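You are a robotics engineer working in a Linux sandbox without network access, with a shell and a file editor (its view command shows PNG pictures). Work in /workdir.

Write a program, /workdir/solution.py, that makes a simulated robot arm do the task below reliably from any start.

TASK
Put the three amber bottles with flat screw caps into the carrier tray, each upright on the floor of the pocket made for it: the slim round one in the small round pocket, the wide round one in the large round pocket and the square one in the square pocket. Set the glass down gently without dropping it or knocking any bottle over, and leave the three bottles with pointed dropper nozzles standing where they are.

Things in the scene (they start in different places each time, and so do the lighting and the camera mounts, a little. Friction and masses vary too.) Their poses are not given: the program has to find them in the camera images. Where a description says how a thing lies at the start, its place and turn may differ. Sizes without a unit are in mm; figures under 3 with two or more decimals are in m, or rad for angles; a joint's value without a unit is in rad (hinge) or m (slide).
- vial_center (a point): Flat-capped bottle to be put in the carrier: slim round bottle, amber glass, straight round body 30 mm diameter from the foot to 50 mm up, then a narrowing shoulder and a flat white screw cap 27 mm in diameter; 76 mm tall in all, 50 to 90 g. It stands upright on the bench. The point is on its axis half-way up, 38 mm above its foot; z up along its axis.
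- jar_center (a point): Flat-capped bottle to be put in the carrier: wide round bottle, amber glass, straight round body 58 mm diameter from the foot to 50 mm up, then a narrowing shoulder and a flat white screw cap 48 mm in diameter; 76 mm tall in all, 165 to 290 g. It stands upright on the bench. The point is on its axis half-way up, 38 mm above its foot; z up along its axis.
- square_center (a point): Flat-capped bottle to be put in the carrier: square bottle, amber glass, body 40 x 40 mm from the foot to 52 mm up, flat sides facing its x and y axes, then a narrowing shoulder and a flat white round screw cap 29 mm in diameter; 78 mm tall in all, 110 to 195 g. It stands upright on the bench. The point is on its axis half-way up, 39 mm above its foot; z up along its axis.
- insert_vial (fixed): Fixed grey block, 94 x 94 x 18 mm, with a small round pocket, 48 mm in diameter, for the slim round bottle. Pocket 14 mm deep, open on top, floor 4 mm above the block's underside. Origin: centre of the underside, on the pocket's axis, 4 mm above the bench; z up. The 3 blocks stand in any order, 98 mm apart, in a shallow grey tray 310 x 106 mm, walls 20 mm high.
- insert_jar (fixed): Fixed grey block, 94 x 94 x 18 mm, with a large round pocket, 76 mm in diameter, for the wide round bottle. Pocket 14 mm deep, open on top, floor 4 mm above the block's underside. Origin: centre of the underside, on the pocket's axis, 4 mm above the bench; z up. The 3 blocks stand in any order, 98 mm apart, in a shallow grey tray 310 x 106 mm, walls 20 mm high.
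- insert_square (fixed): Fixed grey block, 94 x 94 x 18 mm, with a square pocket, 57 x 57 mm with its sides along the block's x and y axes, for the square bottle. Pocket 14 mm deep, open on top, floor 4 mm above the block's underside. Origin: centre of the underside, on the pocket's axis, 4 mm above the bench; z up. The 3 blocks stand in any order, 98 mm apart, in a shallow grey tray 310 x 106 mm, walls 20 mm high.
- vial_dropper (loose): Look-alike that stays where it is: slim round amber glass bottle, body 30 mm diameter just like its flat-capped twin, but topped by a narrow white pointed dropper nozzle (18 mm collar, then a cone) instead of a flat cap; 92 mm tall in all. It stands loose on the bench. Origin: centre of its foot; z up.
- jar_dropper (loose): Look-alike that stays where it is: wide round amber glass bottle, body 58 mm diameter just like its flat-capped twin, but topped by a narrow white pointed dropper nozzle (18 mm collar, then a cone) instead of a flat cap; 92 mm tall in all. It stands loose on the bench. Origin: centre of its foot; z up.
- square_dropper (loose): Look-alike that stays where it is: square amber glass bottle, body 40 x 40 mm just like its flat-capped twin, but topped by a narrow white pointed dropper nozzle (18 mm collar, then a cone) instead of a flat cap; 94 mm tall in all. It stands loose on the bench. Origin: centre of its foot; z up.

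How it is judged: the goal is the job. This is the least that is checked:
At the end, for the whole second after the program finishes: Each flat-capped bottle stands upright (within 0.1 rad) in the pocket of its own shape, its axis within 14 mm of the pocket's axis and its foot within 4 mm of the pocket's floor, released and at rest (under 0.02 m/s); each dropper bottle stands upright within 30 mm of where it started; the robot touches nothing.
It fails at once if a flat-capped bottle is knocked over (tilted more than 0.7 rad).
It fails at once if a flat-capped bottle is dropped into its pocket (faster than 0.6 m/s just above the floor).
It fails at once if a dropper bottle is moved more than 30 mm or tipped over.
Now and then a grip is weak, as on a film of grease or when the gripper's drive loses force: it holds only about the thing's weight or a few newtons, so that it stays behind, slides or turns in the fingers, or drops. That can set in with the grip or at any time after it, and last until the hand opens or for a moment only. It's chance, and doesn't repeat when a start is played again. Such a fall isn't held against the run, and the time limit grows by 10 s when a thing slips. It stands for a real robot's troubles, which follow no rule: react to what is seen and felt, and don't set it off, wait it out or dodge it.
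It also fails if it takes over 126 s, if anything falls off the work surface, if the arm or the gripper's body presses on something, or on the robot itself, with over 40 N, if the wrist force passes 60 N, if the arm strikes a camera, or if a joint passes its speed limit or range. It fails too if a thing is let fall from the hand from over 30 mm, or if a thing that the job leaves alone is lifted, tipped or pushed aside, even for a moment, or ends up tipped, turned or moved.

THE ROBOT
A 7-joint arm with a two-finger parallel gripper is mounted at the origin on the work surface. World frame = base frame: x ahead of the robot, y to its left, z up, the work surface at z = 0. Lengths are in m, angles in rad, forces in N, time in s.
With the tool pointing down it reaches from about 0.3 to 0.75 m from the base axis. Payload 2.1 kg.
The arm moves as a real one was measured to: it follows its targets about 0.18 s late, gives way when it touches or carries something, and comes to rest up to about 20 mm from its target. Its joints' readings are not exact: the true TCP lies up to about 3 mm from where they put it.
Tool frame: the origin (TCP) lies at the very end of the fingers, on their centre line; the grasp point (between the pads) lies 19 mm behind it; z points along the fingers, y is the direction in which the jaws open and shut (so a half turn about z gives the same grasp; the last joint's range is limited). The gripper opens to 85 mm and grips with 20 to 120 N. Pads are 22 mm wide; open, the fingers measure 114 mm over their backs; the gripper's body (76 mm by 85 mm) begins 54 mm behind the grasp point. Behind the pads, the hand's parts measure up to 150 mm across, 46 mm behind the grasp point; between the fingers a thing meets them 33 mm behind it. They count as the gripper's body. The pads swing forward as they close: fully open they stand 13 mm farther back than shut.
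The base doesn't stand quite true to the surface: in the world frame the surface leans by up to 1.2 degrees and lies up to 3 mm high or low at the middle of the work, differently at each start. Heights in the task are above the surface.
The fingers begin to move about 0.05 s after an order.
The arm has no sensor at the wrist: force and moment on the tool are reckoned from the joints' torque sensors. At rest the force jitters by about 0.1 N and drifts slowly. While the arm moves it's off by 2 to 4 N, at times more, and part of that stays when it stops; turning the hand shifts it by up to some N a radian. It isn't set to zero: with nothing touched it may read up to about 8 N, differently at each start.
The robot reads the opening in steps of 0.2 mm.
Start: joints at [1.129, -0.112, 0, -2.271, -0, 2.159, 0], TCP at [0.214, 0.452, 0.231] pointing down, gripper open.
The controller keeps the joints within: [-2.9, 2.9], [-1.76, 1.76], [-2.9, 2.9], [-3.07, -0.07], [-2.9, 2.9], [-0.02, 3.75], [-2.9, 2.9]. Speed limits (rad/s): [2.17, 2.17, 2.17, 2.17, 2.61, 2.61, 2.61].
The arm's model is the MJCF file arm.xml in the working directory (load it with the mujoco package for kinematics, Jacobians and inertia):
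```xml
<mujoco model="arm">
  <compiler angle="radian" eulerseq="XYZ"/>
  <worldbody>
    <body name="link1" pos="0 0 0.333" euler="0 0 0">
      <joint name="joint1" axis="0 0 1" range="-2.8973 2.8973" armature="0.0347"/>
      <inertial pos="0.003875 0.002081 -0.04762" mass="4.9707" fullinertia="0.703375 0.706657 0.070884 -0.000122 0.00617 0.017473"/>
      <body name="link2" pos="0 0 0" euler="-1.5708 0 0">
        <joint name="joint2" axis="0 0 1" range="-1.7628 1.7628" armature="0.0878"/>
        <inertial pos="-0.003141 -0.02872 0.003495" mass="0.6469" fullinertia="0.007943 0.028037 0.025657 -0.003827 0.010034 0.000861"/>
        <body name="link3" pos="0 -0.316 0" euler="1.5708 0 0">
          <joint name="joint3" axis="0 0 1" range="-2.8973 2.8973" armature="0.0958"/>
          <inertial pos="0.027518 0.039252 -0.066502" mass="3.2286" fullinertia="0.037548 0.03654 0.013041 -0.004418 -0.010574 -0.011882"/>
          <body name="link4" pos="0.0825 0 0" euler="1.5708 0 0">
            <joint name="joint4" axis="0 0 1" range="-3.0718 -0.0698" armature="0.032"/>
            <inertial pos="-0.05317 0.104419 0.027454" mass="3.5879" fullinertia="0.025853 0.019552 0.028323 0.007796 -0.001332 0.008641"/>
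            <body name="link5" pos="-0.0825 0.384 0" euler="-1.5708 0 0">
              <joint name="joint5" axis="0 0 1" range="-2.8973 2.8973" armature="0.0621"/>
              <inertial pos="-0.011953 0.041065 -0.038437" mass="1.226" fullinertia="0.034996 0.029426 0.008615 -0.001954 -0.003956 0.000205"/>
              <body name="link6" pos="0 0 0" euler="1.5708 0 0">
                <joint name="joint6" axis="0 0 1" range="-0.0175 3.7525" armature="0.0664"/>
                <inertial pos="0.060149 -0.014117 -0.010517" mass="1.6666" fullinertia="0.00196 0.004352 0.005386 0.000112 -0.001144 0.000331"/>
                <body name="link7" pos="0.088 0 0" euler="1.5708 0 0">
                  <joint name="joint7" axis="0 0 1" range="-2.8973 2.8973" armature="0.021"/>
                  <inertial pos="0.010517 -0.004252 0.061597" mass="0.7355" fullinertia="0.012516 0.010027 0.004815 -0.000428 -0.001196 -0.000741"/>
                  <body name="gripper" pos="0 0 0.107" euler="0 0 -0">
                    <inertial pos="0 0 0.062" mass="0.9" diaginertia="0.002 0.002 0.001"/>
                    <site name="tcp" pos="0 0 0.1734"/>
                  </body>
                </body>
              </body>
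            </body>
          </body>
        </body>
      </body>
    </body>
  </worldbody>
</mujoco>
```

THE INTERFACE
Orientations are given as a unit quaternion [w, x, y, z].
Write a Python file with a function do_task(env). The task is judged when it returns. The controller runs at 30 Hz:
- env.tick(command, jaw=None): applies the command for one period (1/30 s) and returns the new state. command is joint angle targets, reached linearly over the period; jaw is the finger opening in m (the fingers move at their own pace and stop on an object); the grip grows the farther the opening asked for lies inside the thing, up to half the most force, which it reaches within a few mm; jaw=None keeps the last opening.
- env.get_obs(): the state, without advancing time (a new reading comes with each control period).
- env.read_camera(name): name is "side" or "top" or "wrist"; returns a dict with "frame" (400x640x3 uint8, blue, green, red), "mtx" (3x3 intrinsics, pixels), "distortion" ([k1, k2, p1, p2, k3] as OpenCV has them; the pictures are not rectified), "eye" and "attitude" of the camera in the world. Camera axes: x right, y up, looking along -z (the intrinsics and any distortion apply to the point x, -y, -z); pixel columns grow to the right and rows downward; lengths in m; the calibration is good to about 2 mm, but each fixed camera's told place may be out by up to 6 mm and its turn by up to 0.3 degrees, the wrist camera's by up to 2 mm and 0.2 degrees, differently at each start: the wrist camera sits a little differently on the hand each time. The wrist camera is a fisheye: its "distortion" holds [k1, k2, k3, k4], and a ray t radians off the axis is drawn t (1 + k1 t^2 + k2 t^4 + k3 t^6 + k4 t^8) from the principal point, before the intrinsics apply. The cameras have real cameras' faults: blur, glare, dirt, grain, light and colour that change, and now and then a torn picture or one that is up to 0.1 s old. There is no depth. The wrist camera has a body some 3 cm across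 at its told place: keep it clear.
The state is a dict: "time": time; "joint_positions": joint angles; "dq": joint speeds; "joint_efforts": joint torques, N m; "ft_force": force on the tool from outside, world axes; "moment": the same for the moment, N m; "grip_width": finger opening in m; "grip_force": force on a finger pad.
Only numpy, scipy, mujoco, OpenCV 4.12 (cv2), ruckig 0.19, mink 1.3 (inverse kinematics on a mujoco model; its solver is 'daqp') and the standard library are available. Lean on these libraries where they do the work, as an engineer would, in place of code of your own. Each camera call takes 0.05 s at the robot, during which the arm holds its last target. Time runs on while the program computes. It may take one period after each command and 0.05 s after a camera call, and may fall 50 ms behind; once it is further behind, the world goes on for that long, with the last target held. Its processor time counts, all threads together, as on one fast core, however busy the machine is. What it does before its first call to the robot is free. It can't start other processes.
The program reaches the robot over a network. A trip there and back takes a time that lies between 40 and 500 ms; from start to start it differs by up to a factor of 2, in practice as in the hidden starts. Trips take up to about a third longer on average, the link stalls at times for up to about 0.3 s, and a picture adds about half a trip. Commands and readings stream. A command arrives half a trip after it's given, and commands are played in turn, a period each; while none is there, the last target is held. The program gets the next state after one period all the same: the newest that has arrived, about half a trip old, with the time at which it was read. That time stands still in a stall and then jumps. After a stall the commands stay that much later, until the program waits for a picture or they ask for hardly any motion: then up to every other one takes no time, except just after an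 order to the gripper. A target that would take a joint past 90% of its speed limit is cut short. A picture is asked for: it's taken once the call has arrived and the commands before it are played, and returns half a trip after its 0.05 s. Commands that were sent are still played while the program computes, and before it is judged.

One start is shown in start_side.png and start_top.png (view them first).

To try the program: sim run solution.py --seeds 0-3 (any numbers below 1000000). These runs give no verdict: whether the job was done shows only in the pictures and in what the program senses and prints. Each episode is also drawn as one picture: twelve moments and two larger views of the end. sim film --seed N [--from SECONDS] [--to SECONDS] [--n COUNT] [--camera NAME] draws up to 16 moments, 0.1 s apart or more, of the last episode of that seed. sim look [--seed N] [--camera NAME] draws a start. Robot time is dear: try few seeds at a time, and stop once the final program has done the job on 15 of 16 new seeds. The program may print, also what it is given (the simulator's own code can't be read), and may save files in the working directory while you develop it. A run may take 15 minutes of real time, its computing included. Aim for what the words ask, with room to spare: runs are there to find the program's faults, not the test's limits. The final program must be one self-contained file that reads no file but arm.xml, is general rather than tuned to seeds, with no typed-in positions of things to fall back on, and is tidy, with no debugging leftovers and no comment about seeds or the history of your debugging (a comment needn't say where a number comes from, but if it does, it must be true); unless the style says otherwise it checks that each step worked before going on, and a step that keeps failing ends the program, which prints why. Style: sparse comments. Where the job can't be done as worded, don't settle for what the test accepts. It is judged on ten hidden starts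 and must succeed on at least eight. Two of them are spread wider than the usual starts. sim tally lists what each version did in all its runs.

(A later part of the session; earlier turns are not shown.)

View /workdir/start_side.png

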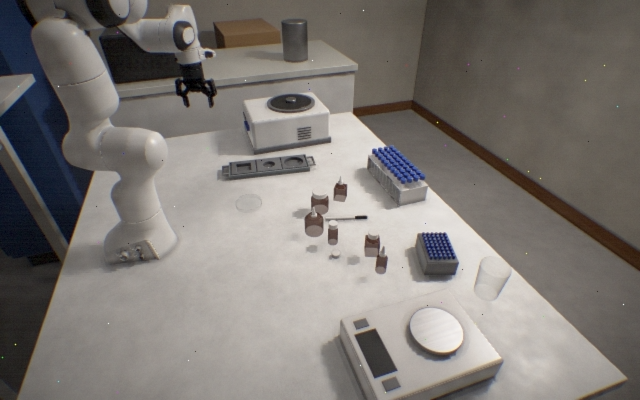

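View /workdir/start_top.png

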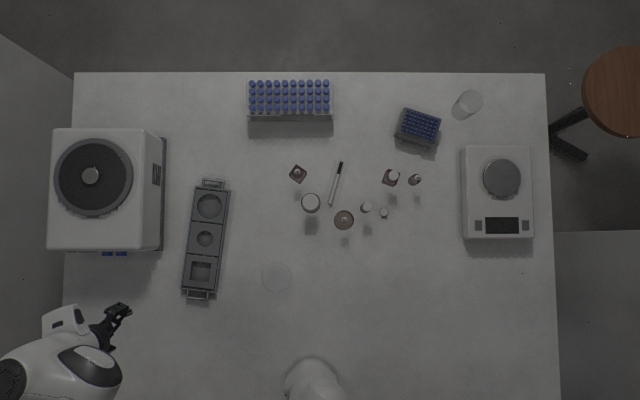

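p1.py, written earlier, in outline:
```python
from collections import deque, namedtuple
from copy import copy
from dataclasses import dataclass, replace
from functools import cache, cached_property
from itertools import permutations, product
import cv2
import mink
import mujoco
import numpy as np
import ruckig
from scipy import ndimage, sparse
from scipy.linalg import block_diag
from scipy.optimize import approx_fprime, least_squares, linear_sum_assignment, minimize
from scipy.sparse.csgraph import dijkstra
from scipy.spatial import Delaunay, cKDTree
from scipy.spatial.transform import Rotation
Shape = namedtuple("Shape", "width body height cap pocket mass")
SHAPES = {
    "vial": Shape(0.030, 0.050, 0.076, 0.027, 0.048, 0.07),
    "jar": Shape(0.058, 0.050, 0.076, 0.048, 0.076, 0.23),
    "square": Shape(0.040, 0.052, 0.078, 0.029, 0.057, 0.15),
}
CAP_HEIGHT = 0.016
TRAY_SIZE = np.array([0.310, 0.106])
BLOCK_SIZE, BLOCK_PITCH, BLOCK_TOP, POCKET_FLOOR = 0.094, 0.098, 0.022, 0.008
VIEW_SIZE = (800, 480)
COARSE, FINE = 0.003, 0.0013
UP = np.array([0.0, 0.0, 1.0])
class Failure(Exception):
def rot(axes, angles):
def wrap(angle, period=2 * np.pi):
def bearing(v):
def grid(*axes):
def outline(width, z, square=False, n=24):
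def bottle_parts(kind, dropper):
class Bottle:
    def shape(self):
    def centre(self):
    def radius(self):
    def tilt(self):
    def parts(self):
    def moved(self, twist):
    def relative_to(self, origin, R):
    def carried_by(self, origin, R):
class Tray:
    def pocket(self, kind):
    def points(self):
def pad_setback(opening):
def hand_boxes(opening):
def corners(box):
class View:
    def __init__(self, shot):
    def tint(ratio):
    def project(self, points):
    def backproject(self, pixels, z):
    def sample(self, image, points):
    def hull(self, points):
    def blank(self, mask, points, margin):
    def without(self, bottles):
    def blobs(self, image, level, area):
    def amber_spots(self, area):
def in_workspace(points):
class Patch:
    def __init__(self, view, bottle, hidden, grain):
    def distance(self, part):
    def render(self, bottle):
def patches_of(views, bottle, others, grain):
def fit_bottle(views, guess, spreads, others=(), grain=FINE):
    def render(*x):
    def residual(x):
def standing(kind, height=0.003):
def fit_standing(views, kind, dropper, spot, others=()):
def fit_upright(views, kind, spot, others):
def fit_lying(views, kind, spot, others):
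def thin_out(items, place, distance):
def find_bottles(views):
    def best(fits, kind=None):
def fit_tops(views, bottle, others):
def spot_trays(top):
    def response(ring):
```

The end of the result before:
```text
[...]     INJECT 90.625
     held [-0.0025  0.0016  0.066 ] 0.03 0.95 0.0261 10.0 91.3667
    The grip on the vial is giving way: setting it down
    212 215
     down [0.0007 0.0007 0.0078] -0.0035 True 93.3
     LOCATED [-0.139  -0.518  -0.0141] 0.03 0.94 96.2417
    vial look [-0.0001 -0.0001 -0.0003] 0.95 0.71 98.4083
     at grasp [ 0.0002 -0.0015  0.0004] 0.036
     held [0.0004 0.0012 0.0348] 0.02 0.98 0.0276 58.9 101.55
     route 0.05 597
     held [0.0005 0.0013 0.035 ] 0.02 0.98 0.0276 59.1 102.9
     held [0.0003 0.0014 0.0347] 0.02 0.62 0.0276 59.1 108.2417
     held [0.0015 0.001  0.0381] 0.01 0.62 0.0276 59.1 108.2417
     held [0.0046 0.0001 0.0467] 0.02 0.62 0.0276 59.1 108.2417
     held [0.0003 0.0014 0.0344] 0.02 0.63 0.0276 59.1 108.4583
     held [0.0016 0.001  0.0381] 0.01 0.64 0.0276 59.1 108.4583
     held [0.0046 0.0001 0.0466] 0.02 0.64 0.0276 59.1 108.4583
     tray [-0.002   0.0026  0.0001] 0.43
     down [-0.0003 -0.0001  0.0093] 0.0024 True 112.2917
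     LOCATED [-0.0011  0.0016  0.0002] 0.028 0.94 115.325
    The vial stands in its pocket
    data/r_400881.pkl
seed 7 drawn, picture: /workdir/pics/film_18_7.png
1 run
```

```bash
cd /workdir; sim film --seed 5 --from 40.2 --to 44.7 --n 16 --camera wrist; sim film --seed 6 --from 61.3 --to 66 --n 16 --camera wrist; cat > t4.py <<'E'
from p1 import *
import pickle
out=[]
for f,ts in [(425705,[21.09,48]),(469656,[20.14,46.3,49]),(400881,[37.77,73.5,108.24])]:
  P,L=pickle.load(open(f'data/r_{f}.pkl','rb'))
  for t in ts:
    p=min((p for p in P if p['name']=='wrist'),key=lambda p:abs(p['o']['time']-t));v=View(p)
    out.append(np.hstack([p['frame'][:,120:600],cv2.cvtColor(np.clip(v.amber*500+40,0,255).astype(np.uint8)[40:440,200:680],cv2.COLOR_GRAY2BGR)]))
cv2.imwrite('m.png',np.vstack([np.hstack(out[i:i+2]) for i in range(0,8,2)]))
E
python t4.py; ls -t pics | head -3
```

View /workdir/m.png

```text
picture: /workdir/pics/part_0_5.png
picture: /workdir/pics/part_1_6.png
part_1_6.png
part_0_5.png
film_18_7.png
```

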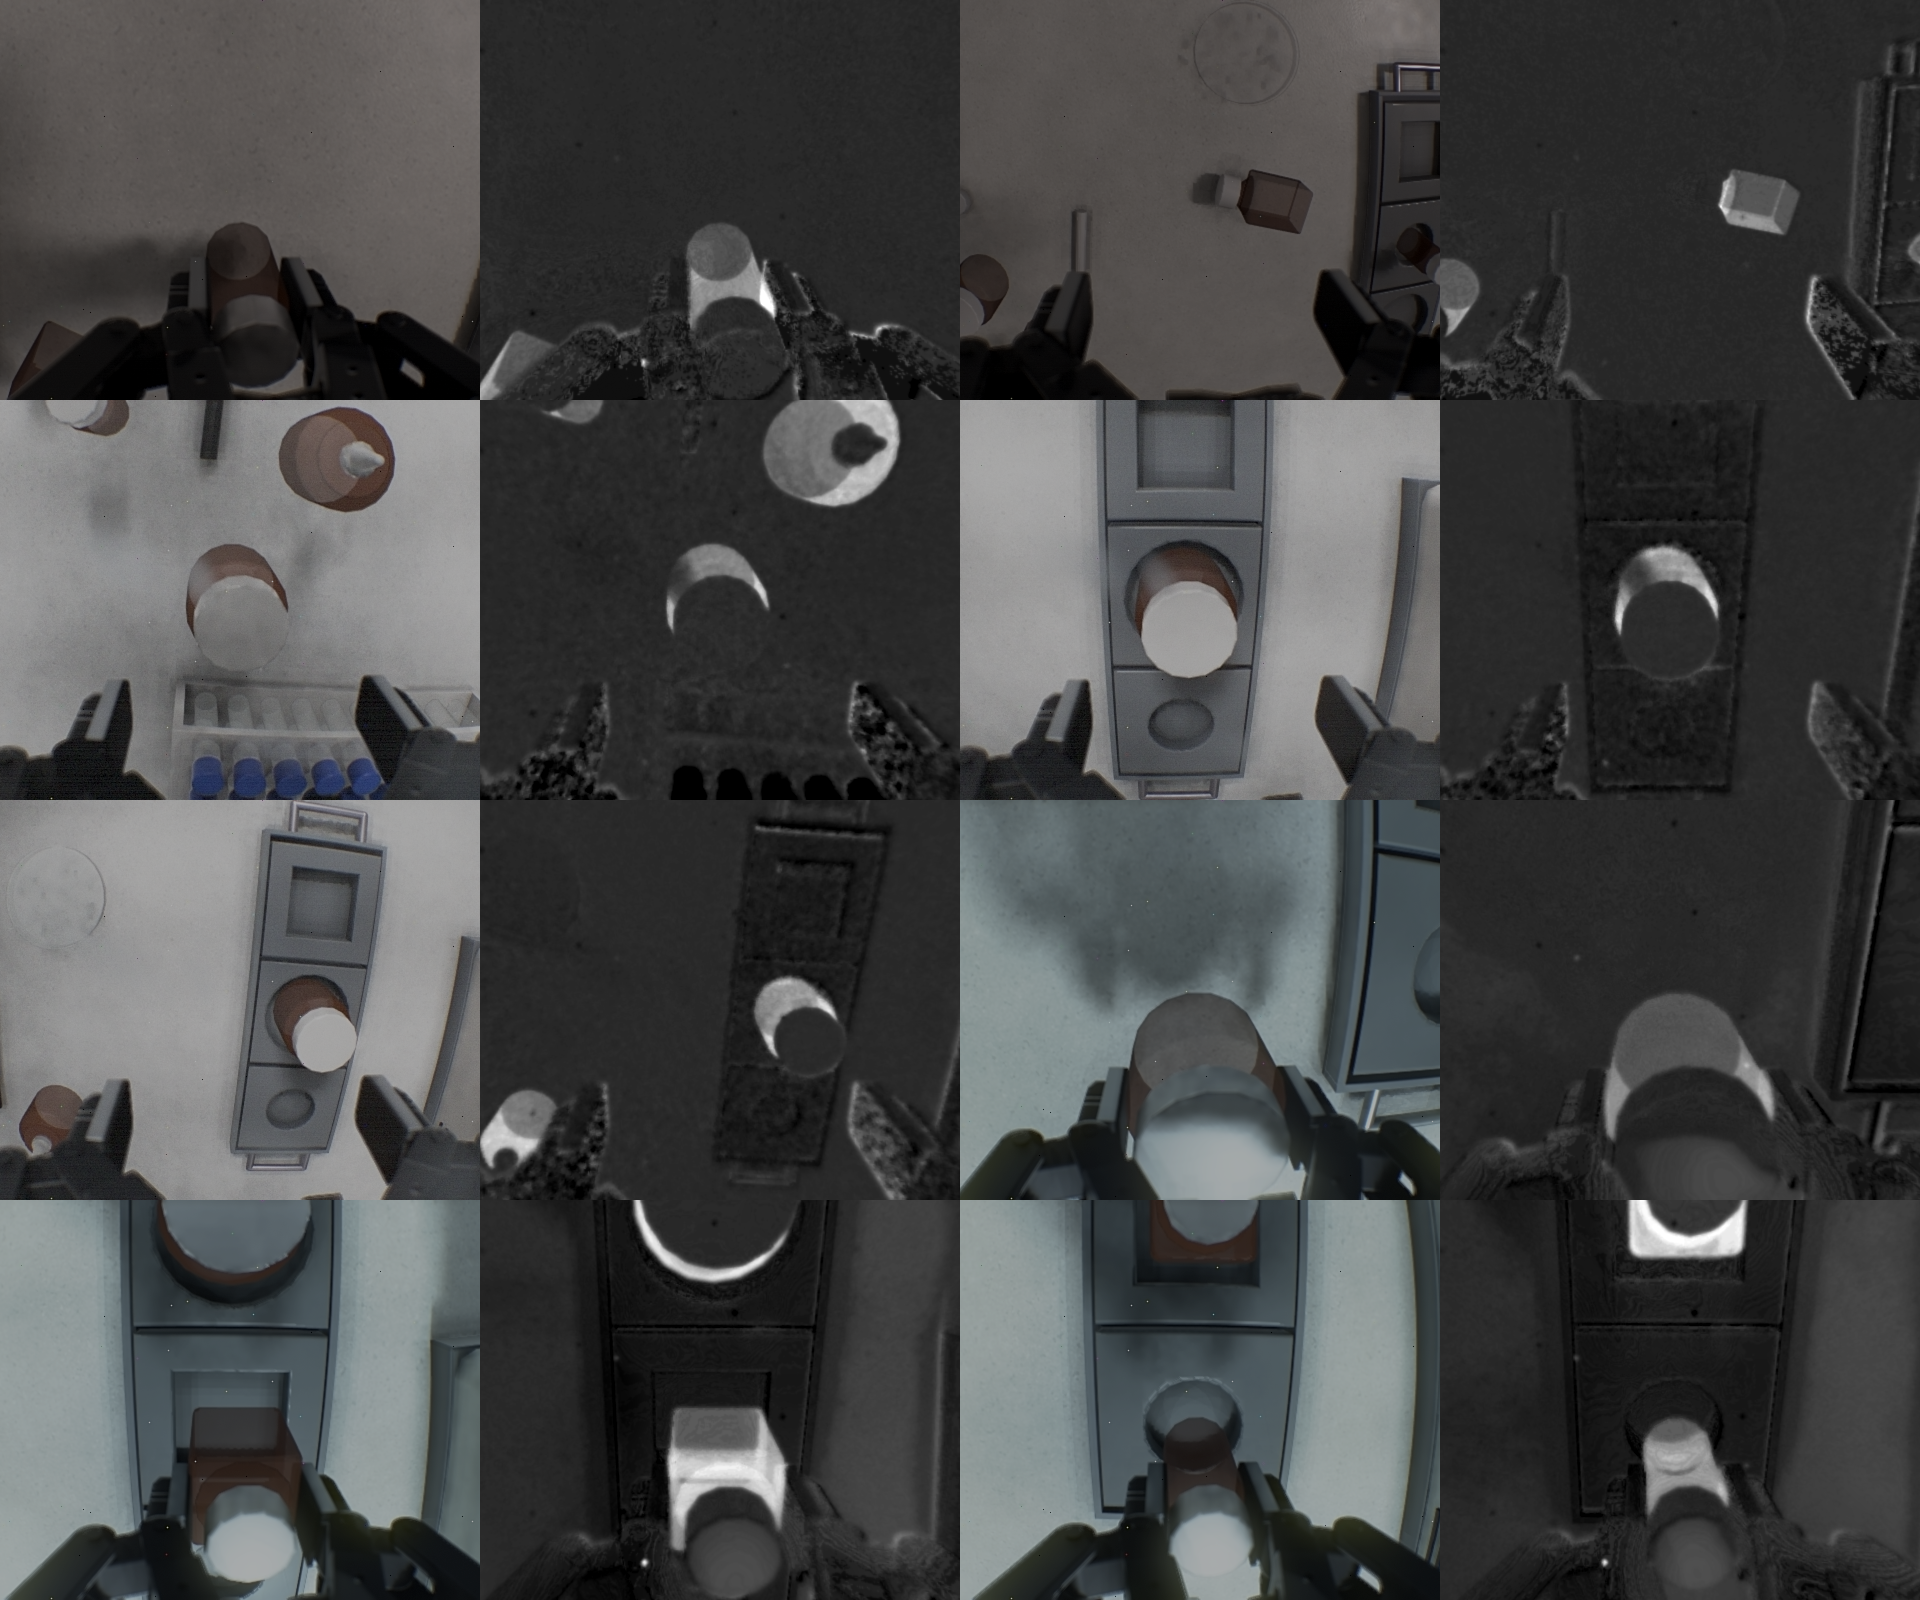

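View /workdir/pics/part_0_5.png

View /workdir/pics/part_1_6.png

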